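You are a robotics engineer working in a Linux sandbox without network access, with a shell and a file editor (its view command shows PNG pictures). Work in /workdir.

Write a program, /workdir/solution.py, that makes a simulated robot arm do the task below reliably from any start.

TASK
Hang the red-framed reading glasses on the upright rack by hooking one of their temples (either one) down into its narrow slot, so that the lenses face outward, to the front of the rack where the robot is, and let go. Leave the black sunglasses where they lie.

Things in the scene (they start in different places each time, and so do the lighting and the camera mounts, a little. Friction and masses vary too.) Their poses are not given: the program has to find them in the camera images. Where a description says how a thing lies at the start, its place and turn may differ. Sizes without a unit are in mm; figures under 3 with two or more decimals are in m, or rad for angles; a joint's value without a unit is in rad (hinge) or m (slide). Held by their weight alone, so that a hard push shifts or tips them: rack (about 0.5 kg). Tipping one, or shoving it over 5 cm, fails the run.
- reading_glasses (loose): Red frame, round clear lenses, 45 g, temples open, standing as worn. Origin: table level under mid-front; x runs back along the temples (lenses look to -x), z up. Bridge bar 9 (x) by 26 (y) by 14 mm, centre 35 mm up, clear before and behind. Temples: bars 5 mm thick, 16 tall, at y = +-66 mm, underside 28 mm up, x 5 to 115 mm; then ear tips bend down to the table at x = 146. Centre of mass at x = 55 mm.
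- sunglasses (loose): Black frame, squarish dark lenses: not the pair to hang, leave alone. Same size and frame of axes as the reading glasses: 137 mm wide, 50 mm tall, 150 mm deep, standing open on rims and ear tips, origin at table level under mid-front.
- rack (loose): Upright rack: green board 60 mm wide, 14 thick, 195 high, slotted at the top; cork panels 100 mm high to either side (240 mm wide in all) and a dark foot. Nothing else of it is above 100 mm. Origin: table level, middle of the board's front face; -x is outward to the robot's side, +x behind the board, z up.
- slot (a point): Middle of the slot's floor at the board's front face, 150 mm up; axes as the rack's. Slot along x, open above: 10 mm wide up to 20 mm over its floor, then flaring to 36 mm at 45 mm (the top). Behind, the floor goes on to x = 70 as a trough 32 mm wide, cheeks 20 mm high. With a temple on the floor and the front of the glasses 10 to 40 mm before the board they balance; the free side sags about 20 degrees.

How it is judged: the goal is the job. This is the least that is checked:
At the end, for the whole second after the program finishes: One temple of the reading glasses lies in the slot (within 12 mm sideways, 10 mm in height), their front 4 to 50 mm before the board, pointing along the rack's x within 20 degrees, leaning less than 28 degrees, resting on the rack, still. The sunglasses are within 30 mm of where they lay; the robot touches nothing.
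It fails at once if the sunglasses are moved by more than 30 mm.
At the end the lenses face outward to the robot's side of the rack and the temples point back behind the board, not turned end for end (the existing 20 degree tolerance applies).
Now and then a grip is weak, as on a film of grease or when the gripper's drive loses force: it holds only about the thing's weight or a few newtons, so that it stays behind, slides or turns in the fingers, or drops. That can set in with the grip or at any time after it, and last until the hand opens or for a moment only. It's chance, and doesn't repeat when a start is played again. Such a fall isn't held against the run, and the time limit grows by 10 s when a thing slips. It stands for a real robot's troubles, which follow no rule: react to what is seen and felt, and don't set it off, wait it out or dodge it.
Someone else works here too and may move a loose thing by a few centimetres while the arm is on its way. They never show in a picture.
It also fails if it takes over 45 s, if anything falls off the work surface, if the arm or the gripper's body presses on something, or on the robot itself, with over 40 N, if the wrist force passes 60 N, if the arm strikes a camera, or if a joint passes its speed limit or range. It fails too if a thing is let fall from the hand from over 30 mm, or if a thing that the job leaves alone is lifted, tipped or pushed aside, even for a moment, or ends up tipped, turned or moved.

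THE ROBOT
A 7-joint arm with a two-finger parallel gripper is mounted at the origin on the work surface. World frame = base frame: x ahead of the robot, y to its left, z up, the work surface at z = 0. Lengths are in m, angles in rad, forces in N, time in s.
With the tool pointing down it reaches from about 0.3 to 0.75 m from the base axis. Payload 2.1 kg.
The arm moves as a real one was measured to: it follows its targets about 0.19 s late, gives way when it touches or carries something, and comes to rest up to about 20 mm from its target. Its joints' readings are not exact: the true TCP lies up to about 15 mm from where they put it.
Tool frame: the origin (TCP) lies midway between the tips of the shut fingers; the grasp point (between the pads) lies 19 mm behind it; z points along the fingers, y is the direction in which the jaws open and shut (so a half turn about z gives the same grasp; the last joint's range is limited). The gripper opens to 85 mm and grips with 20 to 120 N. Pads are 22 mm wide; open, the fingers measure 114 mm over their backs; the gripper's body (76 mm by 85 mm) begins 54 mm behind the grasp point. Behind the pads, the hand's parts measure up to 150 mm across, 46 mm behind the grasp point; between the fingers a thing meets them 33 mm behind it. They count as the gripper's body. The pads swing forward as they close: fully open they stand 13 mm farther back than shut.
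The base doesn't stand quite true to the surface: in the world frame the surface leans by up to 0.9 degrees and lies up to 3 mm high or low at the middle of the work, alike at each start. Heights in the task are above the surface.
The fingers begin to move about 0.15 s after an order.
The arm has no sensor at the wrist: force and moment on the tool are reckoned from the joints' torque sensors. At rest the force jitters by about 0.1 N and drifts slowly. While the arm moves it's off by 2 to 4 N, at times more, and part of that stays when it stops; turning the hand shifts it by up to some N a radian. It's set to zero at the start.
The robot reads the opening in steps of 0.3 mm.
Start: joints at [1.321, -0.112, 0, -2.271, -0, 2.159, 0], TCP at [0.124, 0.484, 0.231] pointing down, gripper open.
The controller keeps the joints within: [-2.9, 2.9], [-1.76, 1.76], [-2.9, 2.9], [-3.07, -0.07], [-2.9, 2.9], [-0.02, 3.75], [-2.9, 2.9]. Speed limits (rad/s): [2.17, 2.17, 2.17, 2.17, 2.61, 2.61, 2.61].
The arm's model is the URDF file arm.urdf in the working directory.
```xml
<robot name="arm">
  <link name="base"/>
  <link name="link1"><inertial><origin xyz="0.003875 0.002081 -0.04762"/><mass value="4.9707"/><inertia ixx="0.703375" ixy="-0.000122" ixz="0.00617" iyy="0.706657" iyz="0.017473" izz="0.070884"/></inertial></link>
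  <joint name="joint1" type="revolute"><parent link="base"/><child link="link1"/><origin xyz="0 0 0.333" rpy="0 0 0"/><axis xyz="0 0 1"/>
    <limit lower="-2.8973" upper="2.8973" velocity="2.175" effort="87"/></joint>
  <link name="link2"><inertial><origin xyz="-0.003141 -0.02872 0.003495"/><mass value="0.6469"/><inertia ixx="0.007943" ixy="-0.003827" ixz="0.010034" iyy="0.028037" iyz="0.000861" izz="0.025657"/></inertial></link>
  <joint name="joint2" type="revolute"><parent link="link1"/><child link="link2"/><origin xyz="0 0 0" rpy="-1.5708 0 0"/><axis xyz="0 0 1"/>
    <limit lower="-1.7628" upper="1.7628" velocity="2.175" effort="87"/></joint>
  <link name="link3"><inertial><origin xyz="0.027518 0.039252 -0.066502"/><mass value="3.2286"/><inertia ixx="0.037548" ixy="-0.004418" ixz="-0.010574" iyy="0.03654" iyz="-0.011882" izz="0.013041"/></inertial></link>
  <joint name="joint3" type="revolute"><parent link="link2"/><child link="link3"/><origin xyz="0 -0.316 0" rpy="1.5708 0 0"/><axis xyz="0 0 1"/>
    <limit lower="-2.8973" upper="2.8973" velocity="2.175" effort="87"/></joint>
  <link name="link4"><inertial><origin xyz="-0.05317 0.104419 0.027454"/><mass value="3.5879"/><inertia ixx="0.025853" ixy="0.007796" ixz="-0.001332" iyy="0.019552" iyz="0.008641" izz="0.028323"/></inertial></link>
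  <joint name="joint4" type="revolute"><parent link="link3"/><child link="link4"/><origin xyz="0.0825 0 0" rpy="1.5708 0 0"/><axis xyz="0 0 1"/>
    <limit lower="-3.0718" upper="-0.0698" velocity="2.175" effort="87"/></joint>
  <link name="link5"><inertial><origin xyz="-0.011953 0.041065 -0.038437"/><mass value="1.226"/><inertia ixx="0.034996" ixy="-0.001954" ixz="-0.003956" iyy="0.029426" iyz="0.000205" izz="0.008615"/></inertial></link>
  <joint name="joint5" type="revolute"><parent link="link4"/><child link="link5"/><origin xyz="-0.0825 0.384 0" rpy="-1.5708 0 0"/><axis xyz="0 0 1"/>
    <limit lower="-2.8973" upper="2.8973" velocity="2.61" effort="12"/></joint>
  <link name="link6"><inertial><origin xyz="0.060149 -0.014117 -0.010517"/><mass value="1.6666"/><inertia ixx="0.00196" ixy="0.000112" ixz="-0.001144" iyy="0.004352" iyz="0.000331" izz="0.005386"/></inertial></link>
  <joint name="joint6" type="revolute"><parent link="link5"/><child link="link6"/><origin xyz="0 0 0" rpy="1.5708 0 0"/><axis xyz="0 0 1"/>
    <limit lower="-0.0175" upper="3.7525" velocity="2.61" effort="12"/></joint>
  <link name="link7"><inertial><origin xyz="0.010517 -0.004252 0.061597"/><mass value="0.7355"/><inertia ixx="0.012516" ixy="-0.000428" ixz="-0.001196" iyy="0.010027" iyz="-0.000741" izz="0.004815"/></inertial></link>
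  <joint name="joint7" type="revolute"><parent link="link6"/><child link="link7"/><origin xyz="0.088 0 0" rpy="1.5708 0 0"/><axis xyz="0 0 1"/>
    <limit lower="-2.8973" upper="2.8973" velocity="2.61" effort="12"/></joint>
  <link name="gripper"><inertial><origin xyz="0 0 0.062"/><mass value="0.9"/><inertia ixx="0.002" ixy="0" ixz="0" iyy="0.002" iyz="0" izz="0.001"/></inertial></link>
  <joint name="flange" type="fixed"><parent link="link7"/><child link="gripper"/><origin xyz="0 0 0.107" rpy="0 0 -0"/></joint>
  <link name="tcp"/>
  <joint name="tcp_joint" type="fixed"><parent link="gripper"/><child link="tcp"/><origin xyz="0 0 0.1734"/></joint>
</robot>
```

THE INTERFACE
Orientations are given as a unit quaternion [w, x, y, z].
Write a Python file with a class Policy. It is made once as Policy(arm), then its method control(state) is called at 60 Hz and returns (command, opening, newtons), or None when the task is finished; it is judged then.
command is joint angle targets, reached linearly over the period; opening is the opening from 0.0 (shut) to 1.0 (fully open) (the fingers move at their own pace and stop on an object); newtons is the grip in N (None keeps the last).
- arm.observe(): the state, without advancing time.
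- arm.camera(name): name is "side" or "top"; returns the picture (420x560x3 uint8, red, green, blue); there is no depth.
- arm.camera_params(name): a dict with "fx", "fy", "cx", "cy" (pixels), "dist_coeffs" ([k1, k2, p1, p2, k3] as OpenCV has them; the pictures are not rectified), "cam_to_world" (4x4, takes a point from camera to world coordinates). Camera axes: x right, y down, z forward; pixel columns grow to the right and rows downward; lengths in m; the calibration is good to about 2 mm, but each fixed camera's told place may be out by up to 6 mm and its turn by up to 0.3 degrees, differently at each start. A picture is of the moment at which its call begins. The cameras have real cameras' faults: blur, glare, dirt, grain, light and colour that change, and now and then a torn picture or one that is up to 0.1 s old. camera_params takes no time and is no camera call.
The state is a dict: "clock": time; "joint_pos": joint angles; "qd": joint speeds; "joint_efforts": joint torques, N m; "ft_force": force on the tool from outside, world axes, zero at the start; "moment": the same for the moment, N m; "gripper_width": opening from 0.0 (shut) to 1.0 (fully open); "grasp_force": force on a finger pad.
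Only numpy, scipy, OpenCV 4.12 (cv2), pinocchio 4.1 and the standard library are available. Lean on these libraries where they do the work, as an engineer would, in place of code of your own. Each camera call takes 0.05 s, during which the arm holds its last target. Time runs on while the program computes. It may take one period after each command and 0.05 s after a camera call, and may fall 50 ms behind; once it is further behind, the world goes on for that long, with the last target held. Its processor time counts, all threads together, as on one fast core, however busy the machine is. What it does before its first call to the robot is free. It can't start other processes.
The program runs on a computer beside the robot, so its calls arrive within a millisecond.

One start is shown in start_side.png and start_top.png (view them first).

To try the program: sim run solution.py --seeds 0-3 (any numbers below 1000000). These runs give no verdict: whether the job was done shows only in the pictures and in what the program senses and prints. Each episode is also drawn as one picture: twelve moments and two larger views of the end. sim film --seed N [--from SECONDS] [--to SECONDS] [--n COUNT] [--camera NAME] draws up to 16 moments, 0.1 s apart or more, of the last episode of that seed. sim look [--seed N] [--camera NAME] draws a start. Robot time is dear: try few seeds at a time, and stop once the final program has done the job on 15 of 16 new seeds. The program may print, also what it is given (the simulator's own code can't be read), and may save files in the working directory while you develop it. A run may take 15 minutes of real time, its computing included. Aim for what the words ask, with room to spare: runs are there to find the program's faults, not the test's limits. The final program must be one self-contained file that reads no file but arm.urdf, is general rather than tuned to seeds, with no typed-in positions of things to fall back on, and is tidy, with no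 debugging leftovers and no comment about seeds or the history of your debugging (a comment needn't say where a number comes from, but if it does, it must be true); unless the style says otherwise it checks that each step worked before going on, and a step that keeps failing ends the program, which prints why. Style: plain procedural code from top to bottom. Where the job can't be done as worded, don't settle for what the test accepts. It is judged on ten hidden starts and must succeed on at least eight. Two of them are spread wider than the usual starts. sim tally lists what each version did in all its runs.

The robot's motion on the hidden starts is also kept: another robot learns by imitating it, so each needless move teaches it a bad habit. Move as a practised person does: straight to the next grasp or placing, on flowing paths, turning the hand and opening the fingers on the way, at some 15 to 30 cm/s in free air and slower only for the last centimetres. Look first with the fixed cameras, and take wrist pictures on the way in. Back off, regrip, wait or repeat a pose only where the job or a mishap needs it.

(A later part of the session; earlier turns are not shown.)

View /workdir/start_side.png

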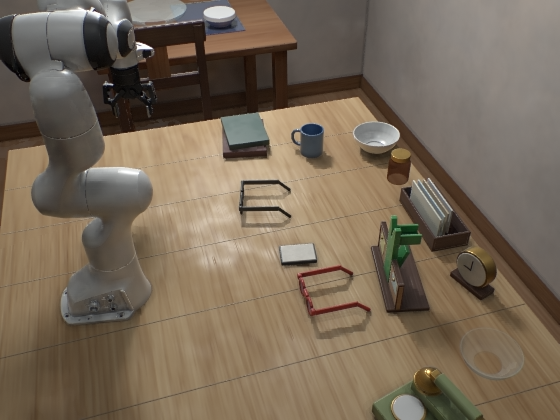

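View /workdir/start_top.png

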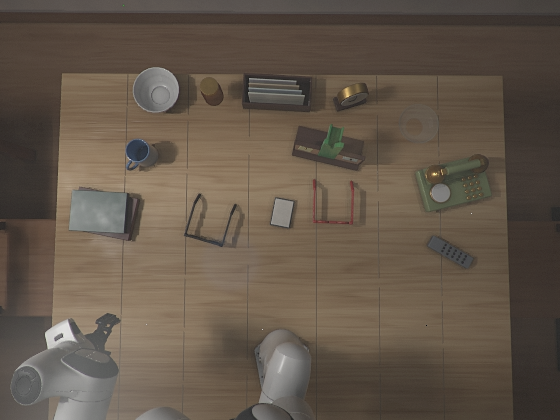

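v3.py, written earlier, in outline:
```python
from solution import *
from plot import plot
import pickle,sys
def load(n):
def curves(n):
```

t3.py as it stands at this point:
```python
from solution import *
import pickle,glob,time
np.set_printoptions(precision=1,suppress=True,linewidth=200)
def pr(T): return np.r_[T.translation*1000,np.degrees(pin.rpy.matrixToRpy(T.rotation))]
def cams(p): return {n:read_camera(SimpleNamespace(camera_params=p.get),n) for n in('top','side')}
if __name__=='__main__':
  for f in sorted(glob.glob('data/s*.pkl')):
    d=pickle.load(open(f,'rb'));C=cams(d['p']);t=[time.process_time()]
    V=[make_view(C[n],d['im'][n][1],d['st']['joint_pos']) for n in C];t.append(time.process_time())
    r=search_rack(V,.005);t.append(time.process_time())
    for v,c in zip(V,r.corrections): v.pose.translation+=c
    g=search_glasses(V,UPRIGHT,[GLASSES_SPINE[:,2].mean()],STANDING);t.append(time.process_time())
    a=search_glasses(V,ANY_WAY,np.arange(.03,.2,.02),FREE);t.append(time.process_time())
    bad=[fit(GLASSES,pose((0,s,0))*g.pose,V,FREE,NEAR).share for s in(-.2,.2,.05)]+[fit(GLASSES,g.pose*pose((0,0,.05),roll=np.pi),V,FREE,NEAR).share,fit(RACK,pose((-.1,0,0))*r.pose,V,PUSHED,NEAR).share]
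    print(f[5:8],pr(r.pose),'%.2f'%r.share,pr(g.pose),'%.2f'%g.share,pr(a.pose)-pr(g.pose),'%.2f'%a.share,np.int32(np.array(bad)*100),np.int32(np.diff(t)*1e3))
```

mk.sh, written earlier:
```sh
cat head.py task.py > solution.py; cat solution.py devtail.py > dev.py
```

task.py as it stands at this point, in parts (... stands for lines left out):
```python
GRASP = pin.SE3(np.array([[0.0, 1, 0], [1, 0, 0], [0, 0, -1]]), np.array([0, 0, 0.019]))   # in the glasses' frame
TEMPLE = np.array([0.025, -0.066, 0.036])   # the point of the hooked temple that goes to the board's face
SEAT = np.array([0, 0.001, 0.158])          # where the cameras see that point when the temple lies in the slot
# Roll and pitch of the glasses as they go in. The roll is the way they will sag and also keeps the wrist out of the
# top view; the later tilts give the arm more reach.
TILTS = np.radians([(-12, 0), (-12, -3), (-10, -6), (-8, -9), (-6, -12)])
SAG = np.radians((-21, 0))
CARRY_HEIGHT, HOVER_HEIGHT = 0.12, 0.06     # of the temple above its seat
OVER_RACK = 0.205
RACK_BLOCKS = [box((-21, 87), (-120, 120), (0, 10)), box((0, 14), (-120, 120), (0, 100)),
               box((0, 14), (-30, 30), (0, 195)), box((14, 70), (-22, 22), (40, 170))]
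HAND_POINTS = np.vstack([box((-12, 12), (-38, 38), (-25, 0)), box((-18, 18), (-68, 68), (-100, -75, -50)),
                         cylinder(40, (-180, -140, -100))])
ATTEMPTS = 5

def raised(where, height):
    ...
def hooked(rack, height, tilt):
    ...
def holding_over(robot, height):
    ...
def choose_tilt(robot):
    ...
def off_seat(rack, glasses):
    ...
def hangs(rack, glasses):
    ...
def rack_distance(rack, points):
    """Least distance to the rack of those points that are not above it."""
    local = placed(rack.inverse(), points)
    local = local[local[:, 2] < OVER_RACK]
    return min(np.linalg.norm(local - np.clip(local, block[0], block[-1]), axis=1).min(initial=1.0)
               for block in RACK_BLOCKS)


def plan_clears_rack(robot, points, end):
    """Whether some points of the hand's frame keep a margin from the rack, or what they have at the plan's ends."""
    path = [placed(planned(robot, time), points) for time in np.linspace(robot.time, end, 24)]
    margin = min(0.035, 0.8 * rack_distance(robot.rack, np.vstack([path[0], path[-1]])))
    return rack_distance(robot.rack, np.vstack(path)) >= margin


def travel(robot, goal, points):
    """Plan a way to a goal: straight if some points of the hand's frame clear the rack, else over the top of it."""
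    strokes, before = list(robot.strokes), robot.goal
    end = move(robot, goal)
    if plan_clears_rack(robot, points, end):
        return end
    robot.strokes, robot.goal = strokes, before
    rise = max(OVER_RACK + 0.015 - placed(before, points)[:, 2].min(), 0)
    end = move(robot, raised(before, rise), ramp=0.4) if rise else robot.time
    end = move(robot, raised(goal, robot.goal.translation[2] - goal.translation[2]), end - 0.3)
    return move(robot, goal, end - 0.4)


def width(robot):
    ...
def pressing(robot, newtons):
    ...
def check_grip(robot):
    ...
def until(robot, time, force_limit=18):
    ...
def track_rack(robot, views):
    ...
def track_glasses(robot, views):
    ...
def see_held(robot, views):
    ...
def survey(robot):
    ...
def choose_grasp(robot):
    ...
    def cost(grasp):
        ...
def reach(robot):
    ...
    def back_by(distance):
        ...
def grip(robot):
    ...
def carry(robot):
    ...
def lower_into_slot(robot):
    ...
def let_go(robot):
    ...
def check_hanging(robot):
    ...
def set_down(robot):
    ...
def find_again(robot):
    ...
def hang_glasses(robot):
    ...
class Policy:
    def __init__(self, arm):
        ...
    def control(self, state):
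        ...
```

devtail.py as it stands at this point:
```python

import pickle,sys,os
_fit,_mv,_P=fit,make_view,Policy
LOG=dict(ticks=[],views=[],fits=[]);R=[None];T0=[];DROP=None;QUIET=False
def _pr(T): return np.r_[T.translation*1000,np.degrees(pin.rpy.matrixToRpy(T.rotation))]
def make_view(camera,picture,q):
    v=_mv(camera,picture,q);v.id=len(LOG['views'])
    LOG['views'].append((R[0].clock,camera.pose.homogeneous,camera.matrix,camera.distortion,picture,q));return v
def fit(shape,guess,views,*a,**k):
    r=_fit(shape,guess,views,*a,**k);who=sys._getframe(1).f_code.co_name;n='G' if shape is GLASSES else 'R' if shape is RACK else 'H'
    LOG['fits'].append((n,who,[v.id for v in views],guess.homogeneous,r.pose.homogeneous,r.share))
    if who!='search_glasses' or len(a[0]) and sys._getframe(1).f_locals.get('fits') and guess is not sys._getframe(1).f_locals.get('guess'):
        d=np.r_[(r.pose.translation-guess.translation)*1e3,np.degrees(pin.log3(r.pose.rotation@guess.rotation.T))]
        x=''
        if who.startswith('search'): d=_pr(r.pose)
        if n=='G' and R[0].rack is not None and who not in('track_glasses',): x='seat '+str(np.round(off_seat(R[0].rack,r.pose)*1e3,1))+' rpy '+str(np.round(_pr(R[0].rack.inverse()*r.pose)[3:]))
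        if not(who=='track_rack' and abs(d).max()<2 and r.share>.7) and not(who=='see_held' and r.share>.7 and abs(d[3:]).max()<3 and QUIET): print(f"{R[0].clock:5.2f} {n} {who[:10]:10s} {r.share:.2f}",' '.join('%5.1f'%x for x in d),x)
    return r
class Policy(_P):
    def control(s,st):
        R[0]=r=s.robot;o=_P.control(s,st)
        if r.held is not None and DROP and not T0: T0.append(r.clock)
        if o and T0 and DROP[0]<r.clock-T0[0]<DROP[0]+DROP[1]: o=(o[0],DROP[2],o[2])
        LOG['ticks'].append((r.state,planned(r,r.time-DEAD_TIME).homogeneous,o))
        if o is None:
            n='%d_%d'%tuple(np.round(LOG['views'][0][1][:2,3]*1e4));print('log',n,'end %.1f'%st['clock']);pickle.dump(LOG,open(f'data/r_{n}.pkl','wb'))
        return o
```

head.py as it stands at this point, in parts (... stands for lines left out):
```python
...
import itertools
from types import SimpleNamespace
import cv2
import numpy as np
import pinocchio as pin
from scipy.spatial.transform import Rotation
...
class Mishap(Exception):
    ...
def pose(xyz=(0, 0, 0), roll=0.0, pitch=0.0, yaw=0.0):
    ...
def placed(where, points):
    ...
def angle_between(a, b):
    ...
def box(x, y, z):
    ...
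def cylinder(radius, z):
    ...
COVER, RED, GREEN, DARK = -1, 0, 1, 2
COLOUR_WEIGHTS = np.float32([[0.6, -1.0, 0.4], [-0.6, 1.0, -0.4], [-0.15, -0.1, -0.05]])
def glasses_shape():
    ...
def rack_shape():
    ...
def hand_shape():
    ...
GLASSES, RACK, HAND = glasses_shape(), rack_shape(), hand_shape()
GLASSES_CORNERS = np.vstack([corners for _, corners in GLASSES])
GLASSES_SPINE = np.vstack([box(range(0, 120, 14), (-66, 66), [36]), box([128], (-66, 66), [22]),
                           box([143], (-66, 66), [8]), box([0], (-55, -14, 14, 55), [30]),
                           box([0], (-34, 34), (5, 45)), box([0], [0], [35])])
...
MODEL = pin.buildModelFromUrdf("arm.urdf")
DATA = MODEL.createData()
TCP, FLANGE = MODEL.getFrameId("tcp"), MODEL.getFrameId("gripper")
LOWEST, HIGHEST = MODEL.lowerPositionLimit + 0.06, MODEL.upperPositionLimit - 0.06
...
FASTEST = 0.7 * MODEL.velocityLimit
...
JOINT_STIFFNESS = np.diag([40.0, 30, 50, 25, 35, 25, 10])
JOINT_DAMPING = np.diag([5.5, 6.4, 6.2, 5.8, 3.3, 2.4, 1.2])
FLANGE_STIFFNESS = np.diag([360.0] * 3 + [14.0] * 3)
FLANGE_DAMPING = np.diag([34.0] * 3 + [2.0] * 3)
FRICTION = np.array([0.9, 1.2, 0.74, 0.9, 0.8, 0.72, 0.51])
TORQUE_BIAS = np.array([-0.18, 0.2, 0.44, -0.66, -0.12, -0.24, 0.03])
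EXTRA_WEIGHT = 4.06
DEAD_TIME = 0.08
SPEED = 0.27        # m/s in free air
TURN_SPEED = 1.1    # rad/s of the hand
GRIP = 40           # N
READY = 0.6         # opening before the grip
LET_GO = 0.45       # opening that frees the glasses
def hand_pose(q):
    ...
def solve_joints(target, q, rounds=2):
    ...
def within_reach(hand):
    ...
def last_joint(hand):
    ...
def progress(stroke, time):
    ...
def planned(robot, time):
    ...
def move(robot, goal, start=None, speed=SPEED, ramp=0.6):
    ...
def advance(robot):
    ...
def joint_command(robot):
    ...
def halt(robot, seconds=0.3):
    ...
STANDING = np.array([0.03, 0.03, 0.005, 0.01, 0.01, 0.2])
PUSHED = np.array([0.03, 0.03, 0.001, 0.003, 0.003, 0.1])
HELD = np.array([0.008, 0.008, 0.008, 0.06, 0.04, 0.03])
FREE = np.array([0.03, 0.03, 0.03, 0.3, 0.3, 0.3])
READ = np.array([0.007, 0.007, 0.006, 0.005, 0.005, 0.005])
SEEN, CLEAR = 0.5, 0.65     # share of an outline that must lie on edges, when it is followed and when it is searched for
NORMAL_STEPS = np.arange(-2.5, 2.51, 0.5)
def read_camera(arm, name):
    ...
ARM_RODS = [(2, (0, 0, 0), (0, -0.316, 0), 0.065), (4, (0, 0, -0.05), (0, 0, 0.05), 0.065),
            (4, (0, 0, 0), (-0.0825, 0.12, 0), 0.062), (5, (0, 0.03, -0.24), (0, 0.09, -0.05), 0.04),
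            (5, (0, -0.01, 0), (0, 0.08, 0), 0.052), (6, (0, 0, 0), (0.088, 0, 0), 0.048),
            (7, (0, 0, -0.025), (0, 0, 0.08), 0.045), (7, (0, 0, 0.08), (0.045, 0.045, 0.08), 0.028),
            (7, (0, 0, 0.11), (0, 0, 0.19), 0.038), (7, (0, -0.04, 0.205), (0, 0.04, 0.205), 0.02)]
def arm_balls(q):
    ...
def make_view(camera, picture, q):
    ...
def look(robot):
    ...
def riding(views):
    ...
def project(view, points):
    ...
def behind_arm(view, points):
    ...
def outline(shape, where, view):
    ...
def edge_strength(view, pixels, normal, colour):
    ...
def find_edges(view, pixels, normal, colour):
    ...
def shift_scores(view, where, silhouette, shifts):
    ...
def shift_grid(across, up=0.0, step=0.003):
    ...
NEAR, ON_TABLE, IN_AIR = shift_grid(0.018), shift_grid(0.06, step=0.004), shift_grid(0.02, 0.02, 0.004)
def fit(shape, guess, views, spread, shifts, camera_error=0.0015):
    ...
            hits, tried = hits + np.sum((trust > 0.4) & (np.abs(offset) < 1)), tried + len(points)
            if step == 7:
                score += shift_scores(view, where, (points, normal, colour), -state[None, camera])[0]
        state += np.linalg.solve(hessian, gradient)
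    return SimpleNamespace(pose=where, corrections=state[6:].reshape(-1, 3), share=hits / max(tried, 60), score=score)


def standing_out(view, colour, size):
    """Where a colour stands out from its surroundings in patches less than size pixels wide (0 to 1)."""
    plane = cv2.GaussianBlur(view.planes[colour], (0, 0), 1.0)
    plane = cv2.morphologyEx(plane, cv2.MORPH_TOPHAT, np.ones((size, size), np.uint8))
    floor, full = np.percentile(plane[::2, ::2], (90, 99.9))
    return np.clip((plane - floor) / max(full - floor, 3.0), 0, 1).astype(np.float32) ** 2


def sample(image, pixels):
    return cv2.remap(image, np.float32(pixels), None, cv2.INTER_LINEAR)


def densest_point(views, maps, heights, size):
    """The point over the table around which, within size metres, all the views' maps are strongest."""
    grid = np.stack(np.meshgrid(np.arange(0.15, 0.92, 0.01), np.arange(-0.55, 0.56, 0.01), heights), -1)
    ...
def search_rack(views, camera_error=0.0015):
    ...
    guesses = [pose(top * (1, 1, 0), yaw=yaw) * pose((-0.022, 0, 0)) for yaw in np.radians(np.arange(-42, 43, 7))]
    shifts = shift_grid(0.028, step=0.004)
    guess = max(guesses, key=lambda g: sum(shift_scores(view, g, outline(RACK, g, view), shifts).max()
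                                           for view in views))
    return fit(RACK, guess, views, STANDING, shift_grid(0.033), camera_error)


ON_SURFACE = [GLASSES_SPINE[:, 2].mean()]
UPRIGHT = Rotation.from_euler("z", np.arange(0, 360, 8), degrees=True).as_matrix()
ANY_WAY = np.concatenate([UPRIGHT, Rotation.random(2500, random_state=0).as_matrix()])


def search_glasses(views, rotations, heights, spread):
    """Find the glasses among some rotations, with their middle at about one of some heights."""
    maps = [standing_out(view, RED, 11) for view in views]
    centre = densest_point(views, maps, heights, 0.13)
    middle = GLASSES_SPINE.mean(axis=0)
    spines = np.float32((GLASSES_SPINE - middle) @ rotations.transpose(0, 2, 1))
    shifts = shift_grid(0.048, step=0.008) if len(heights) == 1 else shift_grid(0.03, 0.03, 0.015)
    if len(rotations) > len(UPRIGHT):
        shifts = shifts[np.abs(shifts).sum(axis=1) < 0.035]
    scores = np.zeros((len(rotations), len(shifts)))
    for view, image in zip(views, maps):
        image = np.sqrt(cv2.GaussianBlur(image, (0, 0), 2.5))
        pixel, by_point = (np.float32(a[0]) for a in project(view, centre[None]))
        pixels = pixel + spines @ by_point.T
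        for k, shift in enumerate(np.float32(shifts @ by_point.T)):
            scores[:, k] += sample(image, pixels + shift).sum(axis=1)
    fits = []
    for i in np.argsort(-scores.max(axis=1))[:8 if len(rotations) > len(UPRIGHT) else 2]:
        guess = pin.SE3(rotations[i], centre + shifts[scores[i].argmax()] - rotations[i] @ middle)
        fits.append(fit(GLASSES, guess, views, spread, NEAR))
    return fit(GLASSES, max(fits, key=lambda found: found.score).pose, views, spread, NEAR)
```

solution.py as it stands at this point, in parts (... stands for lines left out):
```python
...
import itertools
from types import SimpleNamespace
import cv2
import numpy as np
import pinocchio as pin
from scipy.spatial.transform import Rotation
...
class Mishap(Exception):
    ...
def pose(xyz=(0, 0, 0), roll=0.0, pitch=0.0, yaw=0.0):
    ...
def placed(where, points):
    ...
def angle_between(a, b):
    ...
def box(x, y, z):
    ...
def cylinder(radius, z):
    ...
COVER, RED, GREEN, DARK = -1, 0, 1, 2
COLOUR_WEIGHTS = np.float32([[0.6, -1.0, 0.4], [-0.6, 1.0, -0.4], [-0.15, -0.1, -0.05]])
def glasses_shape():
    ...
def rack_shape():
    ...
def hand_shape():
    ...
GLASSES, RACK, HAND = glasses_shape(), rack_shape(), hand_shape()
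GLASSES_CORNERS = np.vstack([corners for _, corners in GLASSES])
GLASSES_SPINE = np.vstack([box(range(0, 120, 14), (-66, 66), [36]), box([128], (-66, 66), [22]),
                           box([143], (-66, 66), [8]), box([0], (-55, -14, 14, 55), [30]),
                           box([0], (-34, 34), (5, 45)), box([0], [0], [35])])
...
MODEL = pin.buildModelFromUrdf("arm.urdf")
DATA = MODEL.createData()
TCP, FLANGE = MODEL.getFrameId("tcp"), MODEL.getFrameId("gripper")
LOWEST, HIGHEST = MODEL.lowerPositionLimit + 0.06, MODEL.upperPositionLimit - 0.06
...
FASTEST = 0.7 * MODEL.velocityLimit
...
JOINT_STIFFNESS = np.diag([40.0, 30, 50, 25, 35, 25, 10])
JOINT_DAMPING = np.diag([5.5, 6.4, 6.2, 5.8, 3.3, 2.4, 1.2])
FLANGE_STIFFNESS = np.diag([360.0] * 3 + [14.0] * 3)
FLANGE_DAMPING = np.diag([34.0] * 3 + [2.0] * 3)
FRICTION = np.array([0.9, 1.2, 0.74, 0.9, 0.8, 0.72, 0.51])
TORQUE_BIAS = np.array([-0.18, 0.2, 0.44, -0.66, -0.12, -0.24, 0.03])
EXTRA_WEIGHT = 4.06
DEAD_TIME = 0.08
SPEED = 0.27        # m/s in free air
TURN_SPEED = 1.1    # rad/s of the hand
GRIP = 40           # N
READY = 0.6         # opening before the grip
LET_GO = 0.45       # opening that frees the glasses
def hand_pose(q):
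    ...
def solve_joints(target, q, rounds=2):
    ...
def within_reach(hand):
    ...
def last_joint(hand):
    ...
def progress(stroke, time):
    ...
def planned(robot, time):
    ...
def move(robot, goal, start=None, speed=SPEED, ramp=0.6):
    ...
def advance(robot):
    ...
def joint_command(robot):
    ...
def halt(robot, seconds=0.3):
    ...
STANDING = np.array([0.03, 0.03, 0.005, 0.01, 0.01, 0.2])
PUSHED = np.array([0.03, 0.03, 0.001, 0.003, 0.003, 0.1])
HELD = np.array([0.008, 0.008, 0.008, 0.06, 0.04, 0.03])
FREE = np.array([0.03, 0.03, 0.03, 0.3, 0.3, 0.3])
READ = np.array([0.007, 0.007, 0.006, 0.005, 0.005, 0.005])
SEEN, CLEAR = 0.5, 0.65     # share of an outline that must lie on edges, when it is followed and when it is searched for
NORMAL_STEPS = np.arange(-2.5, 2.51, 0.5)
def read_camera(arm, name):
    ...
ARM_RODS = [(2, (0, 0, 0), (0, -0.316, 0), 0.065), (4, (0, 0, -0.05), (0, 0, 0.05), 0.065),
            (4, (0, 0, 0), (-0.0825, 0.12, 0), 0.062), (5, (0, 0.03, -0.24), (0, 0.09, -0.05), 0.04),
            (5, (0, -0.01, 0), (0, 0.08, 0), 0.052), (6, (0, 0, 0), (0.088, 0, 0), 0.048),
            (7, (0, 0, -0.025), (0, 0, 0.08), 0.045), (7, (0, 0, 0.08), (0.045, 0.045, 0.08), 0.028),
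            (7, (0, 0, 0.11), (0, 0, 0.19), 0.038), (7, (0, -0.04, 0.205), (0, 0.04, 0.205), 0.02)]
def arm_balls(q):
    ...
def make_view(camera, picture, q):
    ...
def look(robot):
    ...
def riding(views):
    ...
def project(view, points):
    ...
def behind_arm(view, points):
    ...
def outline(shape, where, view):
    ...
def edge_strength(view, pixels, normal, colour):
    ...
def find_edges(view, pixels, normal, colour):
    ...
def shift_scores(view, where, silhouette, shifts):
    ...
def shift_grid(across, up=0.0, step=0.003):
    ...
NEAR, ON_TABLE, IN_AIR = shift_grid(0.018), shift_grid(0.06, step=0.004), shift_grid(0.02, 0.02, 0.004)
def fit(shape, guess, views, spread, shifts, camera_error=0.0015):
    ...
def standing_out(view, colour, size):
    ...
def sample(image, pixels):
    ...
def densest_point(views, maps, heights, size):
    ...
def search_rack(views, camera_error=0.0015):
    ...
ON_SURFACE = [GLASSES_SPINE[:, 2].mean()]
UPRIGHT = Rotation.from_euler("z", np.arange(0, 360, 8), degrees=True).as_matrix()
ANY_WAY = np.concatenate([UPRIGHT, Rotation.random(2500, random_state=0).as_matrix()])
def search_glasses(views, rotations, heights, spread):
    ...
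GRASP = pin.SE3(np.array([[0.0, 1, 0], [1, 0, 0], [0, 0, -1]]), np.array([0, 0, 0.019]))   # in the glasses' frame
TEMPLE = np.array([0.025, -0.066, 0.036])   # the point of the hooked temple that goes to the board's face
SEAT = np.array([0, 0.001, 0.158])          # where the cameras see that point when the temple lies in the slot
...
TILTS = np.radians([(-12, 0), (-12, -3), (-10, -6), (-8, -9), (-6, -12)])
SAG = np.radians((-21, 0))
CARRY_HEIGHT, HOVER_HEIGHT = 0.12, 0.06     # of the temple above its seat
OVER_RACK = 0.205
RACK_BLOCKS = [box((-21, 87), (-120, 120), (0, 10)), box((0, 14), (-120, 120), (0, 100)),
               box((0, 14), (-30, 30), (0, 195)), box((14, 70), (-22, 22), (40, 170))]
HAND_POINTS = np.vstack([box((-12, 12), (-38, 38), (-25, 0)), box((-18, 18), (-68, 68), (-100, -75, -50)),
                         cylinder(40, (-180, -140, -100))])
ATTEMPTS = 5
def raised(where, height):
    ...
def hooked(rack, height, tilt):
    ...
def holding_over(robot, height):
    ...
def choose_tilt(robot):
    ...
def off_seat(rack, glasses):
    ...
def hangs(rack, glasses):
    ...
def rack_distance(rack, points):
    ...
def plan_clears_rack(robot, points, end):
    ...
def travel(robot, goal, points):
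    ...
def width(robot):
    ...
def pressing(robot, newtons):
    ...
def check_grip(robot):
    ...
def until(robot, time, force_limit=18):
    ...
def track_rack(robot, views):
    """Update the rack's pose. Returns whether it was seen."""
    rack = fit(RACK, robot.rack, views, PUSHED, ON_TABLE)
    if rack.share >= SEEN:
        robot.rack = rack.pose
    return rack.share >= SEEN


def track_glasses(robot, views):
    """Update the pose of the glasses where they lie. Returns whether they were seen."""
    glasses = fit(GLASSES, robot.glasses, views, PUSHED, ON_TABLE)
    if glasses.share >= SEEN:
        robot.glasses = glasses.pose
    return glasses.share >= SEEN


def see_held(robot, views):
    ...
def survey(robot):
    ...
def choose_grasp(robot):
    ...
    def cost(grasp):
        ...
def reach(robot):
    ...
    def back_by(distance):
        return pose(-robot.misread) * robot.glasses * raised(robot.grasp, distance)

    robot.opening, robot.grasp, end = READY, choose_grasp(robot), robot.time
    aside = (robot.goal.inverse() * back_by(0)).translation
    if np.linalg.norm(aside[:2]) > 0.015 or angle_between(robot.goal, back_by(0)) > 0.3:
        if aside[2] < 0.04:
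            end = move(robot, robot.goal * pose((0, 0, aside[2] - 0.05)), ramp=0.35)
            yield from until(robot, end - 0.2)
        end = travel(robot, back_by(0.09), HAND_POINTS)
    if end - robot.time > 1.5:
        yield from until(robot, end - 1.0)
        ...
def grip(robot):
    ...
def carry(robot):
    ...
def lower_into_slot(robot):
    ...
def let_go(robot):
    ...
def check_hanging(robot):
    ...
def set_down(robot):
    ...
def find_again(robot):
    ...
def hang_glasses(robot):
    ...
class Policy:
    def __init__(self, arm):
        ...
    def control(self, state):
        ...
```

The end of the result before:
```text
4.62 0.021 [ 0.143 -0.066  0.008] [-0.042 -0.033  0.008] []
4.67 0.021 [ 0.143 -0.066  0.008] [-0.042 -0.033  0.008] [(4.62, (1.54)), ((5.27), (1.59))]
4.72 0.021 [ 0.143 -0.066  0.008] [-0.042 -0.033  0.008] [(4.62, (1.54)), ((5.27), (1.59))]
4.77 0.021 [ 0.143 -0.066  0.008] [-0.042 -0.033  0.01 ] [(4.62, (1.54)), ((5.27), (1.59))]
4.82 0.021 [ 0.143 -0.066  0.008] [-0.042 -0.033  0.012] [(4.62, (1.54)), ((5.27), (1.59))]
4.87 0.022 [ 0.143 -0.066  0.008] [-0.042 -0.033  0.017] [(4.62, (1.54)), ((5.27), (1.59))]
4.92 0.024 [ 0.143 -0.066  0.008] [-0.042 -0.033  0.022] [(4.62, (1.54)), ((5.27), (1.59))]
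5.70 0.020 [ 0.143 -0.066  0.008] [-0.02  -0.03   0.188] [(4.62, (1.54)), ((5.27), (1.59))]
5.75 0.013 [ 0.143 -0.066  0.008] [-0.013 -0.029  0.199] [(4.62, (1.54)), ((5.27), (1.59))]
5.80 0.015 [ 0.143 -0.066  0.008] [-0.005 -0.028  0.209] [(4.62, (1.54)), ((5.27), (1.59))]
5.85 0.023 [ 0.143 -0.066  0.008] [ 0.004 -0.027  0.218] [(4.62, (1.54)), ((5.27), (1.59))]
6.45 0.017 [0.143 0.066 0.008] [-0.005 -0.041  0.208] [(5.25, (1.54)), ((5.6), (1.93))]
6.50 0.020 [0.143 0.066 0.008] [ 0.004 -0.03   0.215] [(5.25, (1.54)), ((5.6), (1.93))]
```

```bash
cd /workdir; python3 - <<'E'
s=open('task.py').read()
a=s.index("def plan_clears_rack");b=s.index("def travel")
s=s[:a]+'''def plan_clears_rack(robot, points, end):
    """Whether some points of the hand's frame keep a margin from the rack, which may be less near the plan's ends."""
    path = [planned(robot, time) for time in np.linspace(robot.time, end, 30)]
    gaps = np.array([rack_distance(robot.rack, placed(hand, points)) for hand in path])
    places = np.array([hand.translation for hand in path])
    near_ends = [0.8 * gaps[i] + 0.08 * np.linalg.norm(places - places[i], axis=1) for i in (0, -1)]
    return np.all(gaps >= np.minimum(np.min(near_ends, axis=0), 0.035))


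'''+s[b:]
s=s.replace("OVER_RACK = 0.205","OVER_RACK = 0.215                           # height at which things pass over the rack")
open('task.py','w').write(s)
E
sh mk.sh; sed -i 's/=\.205/=.215/' kin.py; OMP_NUM_THREADS=1 python3 kin.py 2>&1 | sed -n '1,4p;15,19p'
drop(){ sed "s/DROP=None;QUIET=False/DROP=$1;QUIET=True/" dev.py > drop.py; sim run drop.py --seeds $2 | cut -c1-220; }
drop "(0.9,0.03,0.105)" 22; drop "(1.0,0.3,0.14)" 23;  drop "(2.4,0.3,0.14)" 24
```

```text
seed t v j speed err clr handclr lim g rack ok
[ 0.    7.1   0.24  1.    0.27  0.   15.25 37.2   0.    0.3  -0.45 -1.    0.52 -0.25 -0.45  1.  ]
[119.5    8.53   0.41   4.     0.33   0.01  42.51 225.94   0.23   0.39   0.04   0.01   0.67   0.01  -0.03   1.  ]
[239.    11.52   0.66   7.     0.33  31.19  56.54 565.95   0.74   0.55   0.44   1.     0.75   0.25   0.45   1.  ]
6
[[178.     9.4    0.54   4.     0.27   0.01  15.25 124.47   0.23   0.49  -0.2    0.19   0.69  -0.23  -0.45   1.  ]
 [107.     8.7    0.38   4.     0.27   0.01  15.28 121.34   0.3    0.48  -0.01  -0.85   0.67  -0.01   0.     1.  ]
 [160.     8.05   0.46   4.     0.27   0.01  17.65 119.65   0.4    0.46   0.12  -0.27   0.65   0.04  -0.13   1.  ]
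 [ 57.     8.57   0.41   4.     0.33   0.01  19.09 237.     0.17   0.39  -0.1   -0.69   0.68  -0.02   0.31   1.  ]]
seed 22: ran (10.72 s, 0.26 s of it while the program computed)
  peaks (forces smoothed over 0.04 s; joint_speed as a share of its limit): {'wrist_N': 2.79, 'joint_speed': 0.4}
  printed:
     0.07 R search_rac 1.00 668.1 111.0   1.9  -0.5  -0.1  -0.9 
     0.07 G search_gla 0.98 468.1 -74.0   3.1  -0.0   0.4   6.8 
     2.41 G track_glas 0.98  -0.3  -0.3   0.1   0.1   0.0   0.1 
     3.36 G track_glas 0.90  -0.1   0.3   0.0   0.0   0.0  -0.0 
     3.36 H reach      0.75  -6.4   2.8   2.3   0.1   0.1  -0.0 
     9.31 G check_hang 0.83  -1.6  -1.5  -0.3  -1.1   0.3   0.0 seat [-1.3 -0.4  0.6] rpy [-22.   0.   0.]
    The glasses hang in the slot.
    log 4138_184 end 9.3
seed 22 drawn, picture: /workdir/pics/film_38_22.png
1 run
seed 23: ran (14.71 s, 0.11 s of it while the program computed)
  peaks (forces smoothed over 0.04 s; joint_speed as a share of its limit): {'wrist_N': 2.93, 'joint_speed': 0.56}; upsets: ['rack was moved 27 mm at 2.1 s']
  printed:
     0.07 R search_rac 0.96 658.3  51.4   0.3  -0.5  -0.5 -12.5 
     0.07 G search_gla 0.98 470.1 180.5   0.3  -0.6   0.3 -17.7 
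     1.53 G track_glas 0.99  -0.1   0.0   0.0  -0.0   0.0  -0.0 
     2.48 G track_glas 0.93  -0.3  -0.3   0.0  -0.0   0.0   0.2 
     2.48 H reach      0.85 -10.6  -0.8  -2.9   0.1   0.2  -0.0 
    At 5.2 s the glasses slipped out of the fingers.
     6.32 R track_rack 0.97  21.0  16.8  -0.0  -0.0   0.0  -0.0 
     6.32 G find_again 0.25  -1.7 -47.3  -0.5   0.2  -0.2  13.2 seat [-185.9  -45.3 -121. ] rpy [0. 1. 8.]
     6.32 G find_again 0.25  21.3  -7.2   0.8  -3.5  -0.1  -2.4 seat [19.5  0.   3.7] rpy [-24.  -1.  -2.]
     6.32 G search_gla 0.98 463.2 115.6   0.7  -0.5   0.4  10.0 seat [-172.5  -52.8 -120.4] rpy [ 0.  1. 22.]
     7.67 G track_glas 0.92  -0.2  -0.3   0.0   0.0   0.0   0.2 
     7.67 H reach      0.77  -9.7   0.3  -2.0   0.1   0.2  -0.0 
    13.34 G check_hang 0.87  -2.3  -0.0  -0.2  -0.7   0.4  -0.7 seat [-2.5  0.   0.3] rpy [-22.   0.  -1.]
    The glasses hang in the slot.
    log 4324_343 end 13.4
seed 23 drawn, picture: /workdir/pics/film_39_23.png
1 run
seed 24: ran (21.92 s, 0.62 s of it while the program computed)
  peaks (forces smoothed over 0.04 s; joint_speed as a share of its limit): {'wrist_N': 2.34, 'joint_speed': 0.42}; upsets: ['rack was moved 35 mm at 7.2 s']
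  printed:
     0.07 R search_rac 0.98 584.3 110.5  -2.5  -0.3  -0.2  12.9 
     0.07 G search_gla 0.97 376.8 -281.6  -2.4   0.1   0.1   0.4 
     2.86 G track_glas 0.98  -0.1  -0.3   0.0   0.0   0.0   0.1 
     3.81 G track_glas 0.90   0.1   0.6   0.0   0.0  -0.0  -0.3 
     3.81 H reach      0.67  -6.4   2.3   3.6   0.0   0.1  -0.0 
     7.44 R track_rack 0.97 -11.8 -32.2  -0.1  -0.0  -0.1  -0.0 
    At 8.0 s the glasses slipped out of the fingers.
     9.09 G find_again 0.00 -30.7  46.9  -0.6  -0.0   0.0   4.2 seat [-274.1 -325.8 -123.2] rpy [ 0.  0. -8.]
     9.09 G find_again 0.57   8.8   0.2   8.1  -5.2   7.1   0.0 seat [16.7  1.7  6.8] rpy [-25.   8.  -0.]
     9.09 G search_gla 0.25 563.2 146.7  13.3   0.4  -0.4  13.5 seat [  31.9    1.3 -106.6] rpy [ 1. -0.  1.]
     9.09 G search_gla 0.24 593.6  63.3 179.6 -37.8  71.6  37.1 seat [ 97.4 -18.8  21.4] rpy [-36.  72.  26.]
    11.83 G find_again 0.00  29.9  -6.6  -1.0   0.0   0.0   0.2 seat [-231.6 -392.  -124.5] rpy [  0.   0. -12.]
    11.83 G find_again 0.72  10.4  -2.3   6.5  -7.9   6.4  -0.2 seat [17.6  1.7  7.4] rpy [-27.   8.  -1.]
    11.83 G search_gla 0.28 557.0 141.8 -17.6  -0.3   0.1  14.4 seat [  26.2   -0.9 -137.1] rpy [0. 0. 2.]
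    11.83 G search_gla 0.30 557.6 105.7 128.0 -40.0   1.4  11.3 seat [18.8 -0.4 41.7] rpy [-40.   2.  -1.]
    13.94 G track_glas 0.77  -1.0  -0.6   0.0   0.0   0.1   0.3 
    14.89 G track_glas 0.77  -0.1  -0.5   0.0   0.0   0.1   0.1 
    14.89 H reach      0.62 -12.0   0.5  -1.0   0.1   0.3  -0.2 
    20.51 G check_hang 0.81  -0.2  -0.9  -0.5  -0.7   0.5   0.3 seat [ 0.4 -0.1 -0.3] rpy [-22.   1.   0.]
    The glasses hang in the slot.
    log 4315_504 end 20.5
seed 24 drawn, picture: /workdir/pics/film_40_24.png
1 run
```

View /workdir/pics/film_40_24.png

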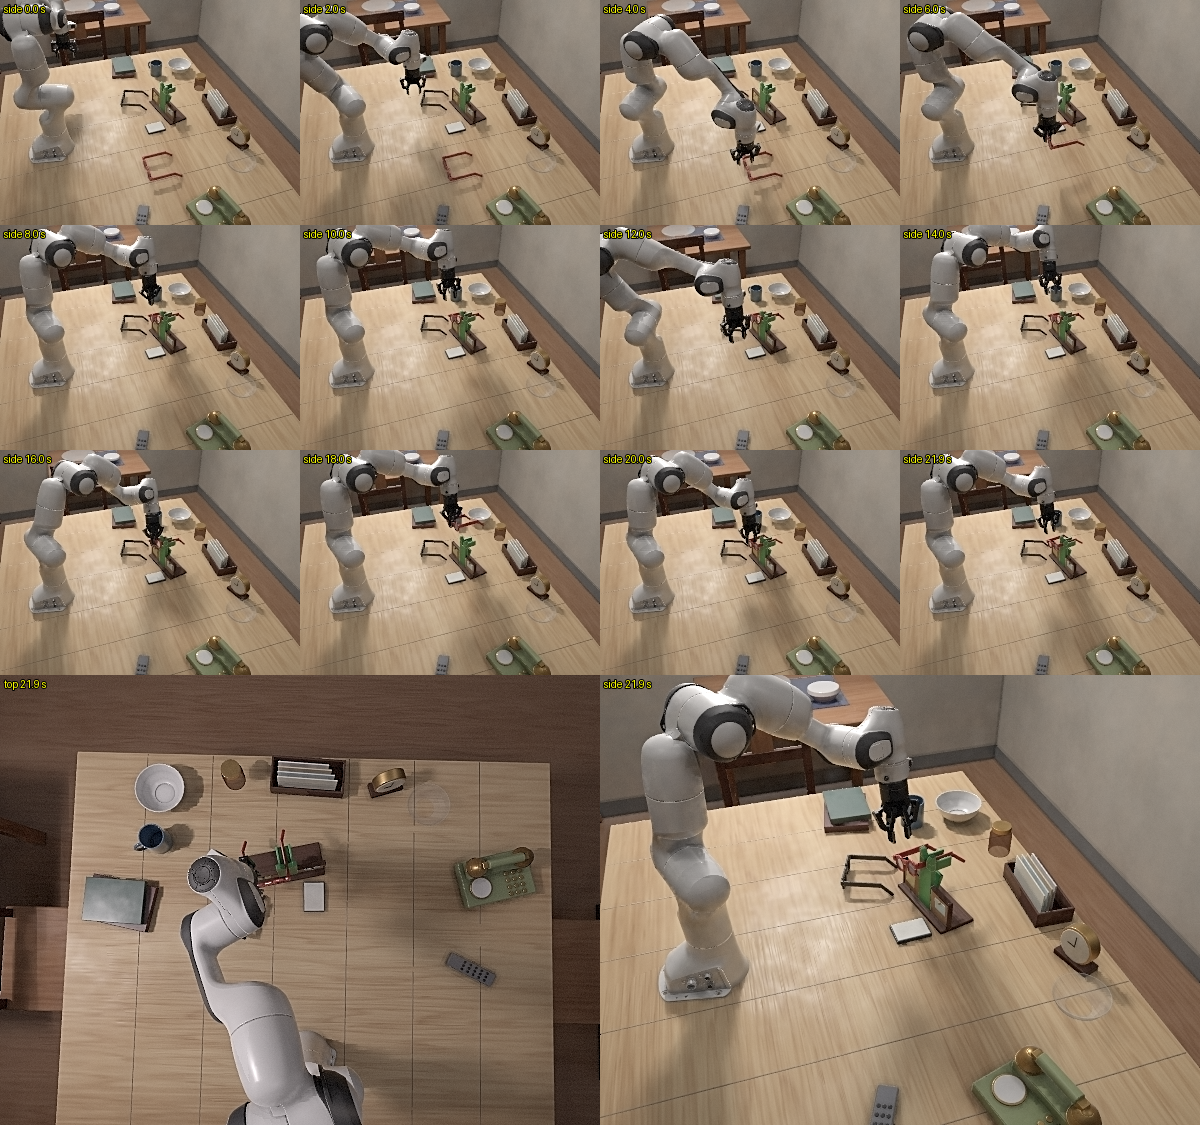

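```bash
cd /workdir; cat > a1.py <<'E'
from v3 import *
import glob,time,solution
from multiprocessing import Pool
def job(f):
    L=load(f[7:-4]);out=[]
    F=[x for x in L['fits'] if x[0]=='G' and x[5]>.7]
    pick=[x for x in F if x[1]=='see_held'][:1]+[x for x in F if x[1]=='track_glasses'][-1:]+F[-1:]
    for nm,who,ids,g,p,sh in pick:
        V=[L['V'](i) for i in ids];V=riding(V) if who=='see_held' else V;t=time.process_time()
        r=search_glasses(V,ANY_WAY,np.arange(.02,.2,.02),FREE);t=time.process_time()-t;p=pin.SE3(p)
        c=densest_point(V,[standing_out(v,RED,11) for v in V],np.arange(.02,.2,.02),.13)
        out.append((who[:5],angle_between(r.pose,p)<.1 and np.linalg.norm(r.pose.translation-p.translation)<.008,np.linalg.norm(c-placed(p,GLASSES_SPINE).mean(0)),t,r.share))
    return out
if __name__=='__main__':
    R=sum(Pool(4).map(job,glob.glob('data/r_*')),[])
    for w in sorted({r[0] for r in R}):
        A=np.array([r[1:] for r in R if r[0]==w],float);print(w,int(A[:,0].sum()),len(A),'centre err',np.int32(np.percentile(A[:,1],(50,90,100))*1e3),'t',A[:,2].mean().round(2),'bad shares',A[A[:,0]==0,3].round(2))
E
OMP_NUM_THREADS=1 python3 a1.py
python3 - <<'E'
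s=open('head.py').read()
a=s.index("def standing_out");b=s.index("def sample")
s=s[:a]+'''def standing_out(view, colour, size):
    """Where a colour stands out from its surroundings in patches less than size pixels wide (0 to 1)."""
    plane = cv2.GaussianBlur(view.planes[colour], (0, 0), 1.0)
    plane = np.maximum(plane, np.median(plane[::4, ::4]))
    plane = cv2.morphologyEx(plane, cv2.MORPH_TOPHAT, np.ones((size, size), np.uint8))
    floor, full = np.percentile(plane[::2, ::2], (90, 99.9))
    return np.clip((plane - floor) / max(full - floor, 3.0), 0, 1).astype(np.float32) ** 2


'''+s[b:]
a=s.index("ON_SURFACE =")
s=s[:a]+'''ON_SURFACE = [GLASSES_SPINE[:, 2].mean()]
UPRIGHT = Rotation.from_euler("z", np.arange(0, 360, 8), degrees=True).as_matrix()
ANY_WAY = np.concatenate([UPRIGHT, Rotation.random(1500, random_state=0).as_matrix()])


def search_glasses(views, rotations, heights, spread):
    """Find the glasses among some rotations, with their middle at about one of some heights."""
    maps = [standing_out(view, RED, 11) for view in views]
    centre = densest_point(views, maps, heights, 0.13)
    middle = GLASSES_SPINE.mean(axis=0)
    spines = np.float32((GLASSES_SPINE - middle) @ rotations.transpose(0, 2, 1))
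    shifts = shift_grid(0.06, 0.06 if len(heights) > 1 else 0.0, 0.01)
    scores = np.zeros((len(rotations), len(shifts)), np.float32)
    for view, image in zip(views, maps):
        # Score every rotation on a coarse grid of picture shifts, then look up the shifts in space on that grid.
        image = np.sqrt(cv2.GaussianBlur(image, (0, 0), 2.5))
        pixel, by_point = (np.float32(a[0]) for a in project(view, centre[None]))
        pitch = 0.013 * np.linalg.norm(by_point[0])
        patches = np.stack([cv2.getRectSubPix(image, (101, 101), tuple(map(float, pixel + pitch * np.array(cell))))
                            for cell in itertools.product(range(-5, 6), repeat=2)], -1)
        at = np.clip(np.int32(spines @ by_point.T + 50.5), 0, 100)
        by_cell = patches[at[..., 1], at[..., 0]].sum(axis=1)
        cells = np.clip(np.int32(shifts @ by_point.T / pitch + 5.5), 0, 10)
        scores += by_cell[:, cells[:, 0] * 11 + cells[:, 1]]
    fits = []
    for i in np.argsort(-scores.max(axis=1))[:10 if len(heights) > 1 else 2]:
        guess = pin.SE3(rotations[i], centre + shifts[scores[i].argmax()] - rotations[i] @ middle)
        fits.append(fit(GLASSES, guess, views, spread, NEAR))
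    fits = sorted(fits, key=lambda found: found.score)[-3 if len(heights) > 1 else -1:]
    return max((fit(GLASSES, found.pose, views, spread, NEAR) for found in fits), key=lambda found: found.score)

'''
open('head.py','w').write(s)
E
sh mk.sh; OMP_NUM_THREADS=1 python3 a1.py;  OMP_NUM_THREADS=1 python3 t3.py
```

```text
check 0 8 centre err [63 76 77] t 0.66 bad shares [0.25 0.42 0.27 0.29 0.37 0.28 0.38 0.28]
confi 0 4 centre err [64 64 64] t 0.76 bad shares [0.26 0.23 0.37 0.34]
searc 1 1 centre err [31 31 31] t 0.67 bad shares []
see_h 0 9 centre err [ 86 103 105] t 0.66 bad shares [0.54 0.34 0.15 0.35 0.41 0.36 0.63 0.23 0.26]
seen_ 0 8 centre err [71 78 79] t 0.69 bad shares [0.28 0.23 0.35 0.37 0.32 0.28 0.26 0.31]
track 4 17 centre err [ 56  88 124] t 0.7 bad shares [0.36 0.65 0.68 0.28 0.46 0.17 0.47 0.38 0.37 0.76 0.69 0.5  0.65]
check 3 8 centre err [63 69 70] t 1.04 bad shares [0.38 0.52 0.5  0.27 0.25]
confi 3 4 centre err [63 75 79] t 0.99 bad shares [0.23]
searc 1 1 centre err [31 31 31] t 1.06 bad shares []
see_h 5 9 centre err [ 88 103 105] t 1.13 bad shares [0.41 0.51 0.33 0.64]
seen_ 1 8 centre err [65 78 82] t 1.0 bad shares [0.26 0.21 0.22 0.33 0.3  0.36 0.53]
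track 17 17 centre err [55 78 91] t 1.11 bad shares []
s00 [680.6 145.7  -1.6  -0.4  -0.1  10. ] 1.00 [446.5 185.8   0.2  -0.4   0.8 -22.1] 0.92 [-0.2 -0.2  0.8 -0.   0.4  0.1] 0.91 [ 9  5 35 56 29] [  35  154  320 1144]
s01 [712.2 -15.   -3.7  -0.2  -0.1  -4.8] 0.80 [ 492.3 -238.    -0.2    0.3    0.6   20.7] 0.99 [-0.1 -0.1  0.3  0.1  0.2  0.1] 0.99 [ 9  2 20 70 39] [  35  256  287 1144]
s02 [616.6 -75.8   1.4  -0.3  -0.7  -1.8] 0.96 [458.5 194.7   0.   -0.4  -0.2 -18.6] 0.97 [-0.  -0.1  0.1 -0.2 -0.1 -0.1] 0.97 [24  7 35 56 23] [ 24 189 277 862]
s03 [658.   70.1  -0.3  -0.6  -0.2  -2. ] 0.97 [488.8 321.9  -1.   -0.4   0.4 -19.4] 0.99 [-0.2 -0.1  0.4 -0.1  0.3  0.1] 0.98 [ 4 10 30 82 31] [  30  206  291 1034]
s04 [640.8  30.3  -1.8  -0.5  -0.3  -1.8] 0.97 [ 435.3 -222.3    2.1   -0.5    0.3    3.7] 0.98 [-0.1 -0.1  0.2 -0.1  0.1  0. ] 0.99 [ 4 15 19 67 27] [  27  227  306 1123]
s05 [648.2 114.5  -1.8  -0.6  -0.4  -2. ] 0.84 [ 381.1 -193.3   -2.3    0.4   -0.3  -10. ] 0.95 [ 0.1  0.1 -0.4  0.1 -0.2 -0. ] 0.96 [12  4 32 80 36] [ 31 229 256 994]
s06 [ 553.5 -178.7    2.1   -0.5   -0.8  -14.2] 0.90 [378.  326.3   1.3  -0.5   0.5  -5.7] 0.99 [-0.1 -0.3  0.6 -0.1  0.2  0. ] 0.99 [ 6 25 20 79 30] [ 33 206 328 750]
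s07 [625.  -84.7  -0.2  -0.4  -0.4  -9.1] 0.96 [380.3 315.4  -2.6  -0.3   0.2  12.9] 0.98 [-0.  -0.1  0.1 -0.1  0.1  0. ] 0.98 [ 9 24 32 68 31] [  34  230  342 1199]
s08 [668.7  38.7   0.1  -0.6  -0.4  -6.7] 0.99 [ 408.2 -121.4    1.8   -0.1    0.5  -12.4] 0.99 [-0.2 -0.1  0.5  0.   0.3  0.1] 0.99 [ 6  4 39 56 30] [  24  167  212 1268]
s09 [691.5  22.4  -0.2  -0.4  -0.5 -14.1] 0.95 [ 501.8 -296.6    1.    -0.1    0.2   12.8] 0.93 [-0.  -0.   0.1 -0.   0.   0. ] 0.93 [13  8 24 48 30] [  30  219  189 1133]
s10 [706.   74.7   2.2  -0.3  -0.1   2. ] 0.98 [463.4 190.1   4.3  -0.4   0.5 -16.2] 0.98 [-0.2 -0.3  0.9 -0.   0.4  0.1] 0.99 [15  5 32 81 28] [  28  220  301 1074]
s11 [590.8  84.4   2.9  -0.5  -0.5   4.9] 0.86 [356.9 247.8   1.4  -0.3   0.6 -21.2] 0.95 [-0.3 -0.3  1.3 -0.1  0.7  0.1] 0.94 [ 8 14 32 46 25] [  21  173  242 1004]
s12 [620.7 -27.9  -1.   -0.5  -0.1 -11.4] 0.80 [ 510.  -226.9   -3.8    0.3   -0.1  -14.6] 0.99 [ 0.1  0.  -0.3  0.  -0.   0. ] 0.99 [ 8  8 30 57 35] [  26  201  292 1080]
s13 [702.9 -89.2   1.   -0.3  -0.1 -11.8] 0.96 [ 453.7 -181.9    2.5   -0.2    0.3  -11.1] 0.99 [-0.1 -0.1  0.4 -0.1  0.1  0. ] 0.99 [ 7  8 29 57 25] [  17  182  295 1196]
s14 [710.3 113.8  -4.4  -0.4  -0.    4.4] 0.95 [ 353.7 -320.8    0.     0.2    0.1   16.7] 0.94 [-0.   0.   0.1  0.   0.1  0. ] 0.95 [10  6 18 51 27] [  29  233  358 1018]
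s15 [650.5 159.9  -1.   -0.5  -0.1   1.4] 0.97 [410.3 394.    1.1  -0.4   0.6 -20.8] 0.90 [-0.3 -0.3  0.8 -0.1  0.6  0.1] 0.89 [ 6 36 27 72 34] [ 23 139 206 775]
```

```bash
cd /workdir; python3 - <<'E'
s=open('head.py').read()
a=s.index("def search_glasses")
s=s[:a]+'''def search_glasses(views, rotations, heights, spread):
    """Find the glasses among some rotations, with their middle at about one of some heights."""
    maps = [standing_out(view, RED, 11) for view in views]
    centre = densest_point(views, maps, heights, 0.13)
    middle = GLASSES_SPINE.mean(axis=0)
    spines = (GLASSES_SPINE - middle) @ rotations.transpose(0, 2, 1)
    shifts = shift_grid(0.1, 0.1, 0.0125) if len(heights) > 1 else shift_grid(0.08, step=0.008)
    shifts = shifts[np.linalg.norm(shifts, axis=1) < 0.11]
    scores = np.zeros((len(rotations), len(shifts)), np.float32)
    for view, image in zip(views, maps):
        # Score every rotation at 21 by 21 picture shifts, 3 pixels apart; each shift in space is one of those.
        pixel, by_point = (a[0] for a in project(view, centre[None]))
        zoom = 3 / (0.012 * np.linalg.norm(by_point[0]))
        patch = cv2.warpAffine(image, np.column_stack([zoom * np.eye(2), 60 - zoom * pixel]), (121, 121))
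        patch = np.sqrt(cv2.GaussianBlur(patch, (0, 0), 2.0))
        windows = np.lib.stride_tricks.sliding_window_view(patch, (61, 61))[:, :, ::3, ::3].reshape(61, 61, -1)
        at = np.clip(np.int32(zoom * spines @ by_point.T + 30.5), 0, 60)
        by_cell = sum(windows[point[:, 1], point[:, 0]] for point in at.transpose(1, 0, 2))
        cells = np.clip(np.int32(zoom * shifts @ by_point.T / 3 + 10.5), 0, 20)
        scores += by_cell[:, cells[:, 1] * 21 + cells[:, 0]]
    fits = []
    for i in np.argsort(-scores.max(axis=1))[:12 if len(heights) > 1 else 2]:
        guess = pin.SE3(rotations[i], centre + shifts[scores[i].argmax()] - rotations[i] @ middle)
        fits.append(fit(GLASSES, guess, views, spread, NEAR))
    fits = sorted(fits, key=lambda found: found.score)[-3 if len(heights) > 1 else -1:]
    return max((fit(GLASSES, found.pose, views, spread, NEAR) for found in fits), key=lambda found: found.score)

'''
open('head.py','w').write(s)
E
sh mk.sh; OMP_NUM_THREADS=1 python3 a1.py;  OMP_NUM_THREADS=1 python3 t3.py | cut -c48-
```

```text
check 4 8 centre err [63 69 70] t 1.28 bad shares [0.48 0.34 0.29 0.3 ]
confi 3 4 centre err [63 75 79] t 1.16 bad shares [0.23]
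searc 1 1 centre err [31 31 31] t 1.05 bad shares []
see_h 8 9 centre err [ 88 103 105] t 1.31 bad shares [0.38]
seen_ 4 8 centre err [65 78 82] t 1.29 bad shares [0.25 0.25 0.31 0.4 ]
track 16 17 centre err [55 78 91] t 1.39 bad shares [0.45]
[446.5 185.8   0.2  -0.4   0.8 -22.1] 0.92 [-0.2 -0.2  0.7 -0.   0.4  0.1] 0.91 [ 9  5 35 56 29] [  38  149  195 1412]
[ 492.3 -238.    -0.2    0.3    0.6   20.7] 0.99 [-0.1 -0.1  0.3  0.1  0.2  0.1] 0.99 [ 9  1 21 70 39] [ 25 127 186 957]
[458.5 194.7   0.   -0.4  -0.2 -18.6] 0.97 [-0.  -0.1  0.2 -0.2 -0.1 -0.1] 0.97 [23  7 35 56 23] [  19  190  225 1148]
[488.8 321.9  -1.   -0.4   0.4 -19.4] 0.99 [-0.2 -0.2  0.4 -0.1  0.3  0.1] 0.98 [ 4 10 30 82 31] [  29  208  268 1230]
[ 435.3 -222.3    2.1   -0.5    0.3    3.7] 0.98 [-0.1 -0.1  0.2 -0.1  0.1  0. ] 0.99 [ 4 15 19 67 27] [  36  242  276 1335]
[ 381.1 -193.3   -2.3    0.4   -0.3  -10. ] 0.95 [ 0.1  0.1 -0.4  0.1 -0.2 -0. ] 0.96 [11  4 31 80 36] [  27  206  197 1005]
 0.90 [378.  326.3   1.3  -0.5   0.5  -5.7] 0.99 [-0.2 -0.3  0.6 -0.1  0.2  0. ] 0.99 [ 7 24 20 79 30] [  29  223  233 1654]
[380.3 315.4  -2.6  -0.3   0.2  12.9] 0.98 [-0.  -0.1  0.1 -0.1  0.1  0. ] 0.98 [ 9 23 32 68 31] [ 30 231 201 948]
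[ 408.3 -121.4    1.8   -0.1    0.5  -12.4] 0.99 [-0.2 -0.1  0.5  0.   0.3  0.1] 0.99 [ 6  4 39 56 30] [  24  202  171 1182]
[ 501.8 -296.6    1.    -0.1    0.2   12.8] 0.93 [-0.  -0.   0.1 -0.   0.   0. ] 0.93 [12  7 24 48 30] [  13  132  246 1174]
[463.4 190.1   4.3  -0.4   0.5 -16.2] 0.98 [-0.2 -0.3  0.8 -0.   0.3  0.1] 0.99 [ 3  5 32 81 28] [ 20 104 110 689]
[356.9 247.8   1.4  -0.3   0.6 -21.2] 0.95 [-0.3 -0.3  1.3 -0.1  0.7  0.1] 0.93 [10 14 32 45 25] [ 19 126 158 746]
[ 510.  -226.9   -3.8    0.3   -0.1  -14.6] 0.99 [ 0.1  0.1 -0.2  0.  -0.  -0. ] 0.99 [ 8  8 30 57 35] [  9 105 144 740]
[ 453.7 -181.9    2.5   -0.2    0.3  -11.1] 0.99 [-0.1 -0.1  0.4 -0.1  0.1  0. ] 0.99 [ 7  7 28 57 25] [ 16 123 185 982]
[ 353.7 -320.8    0.     0.2    0.1   16.7] 0.94 [-0.   0.   0.1  0.1  0.1  0. ] 0.95 [10  6 18 51 27] [  20  110  167 1230]
[410.3 394.    1.1  -0.4   0.6 -20.8] 0.90 [-0.3 -0.3  0.8 -0.1  0.6  0.1] 0.90 [ 7 35 27 72 34] [  28  214  210 1692]
```

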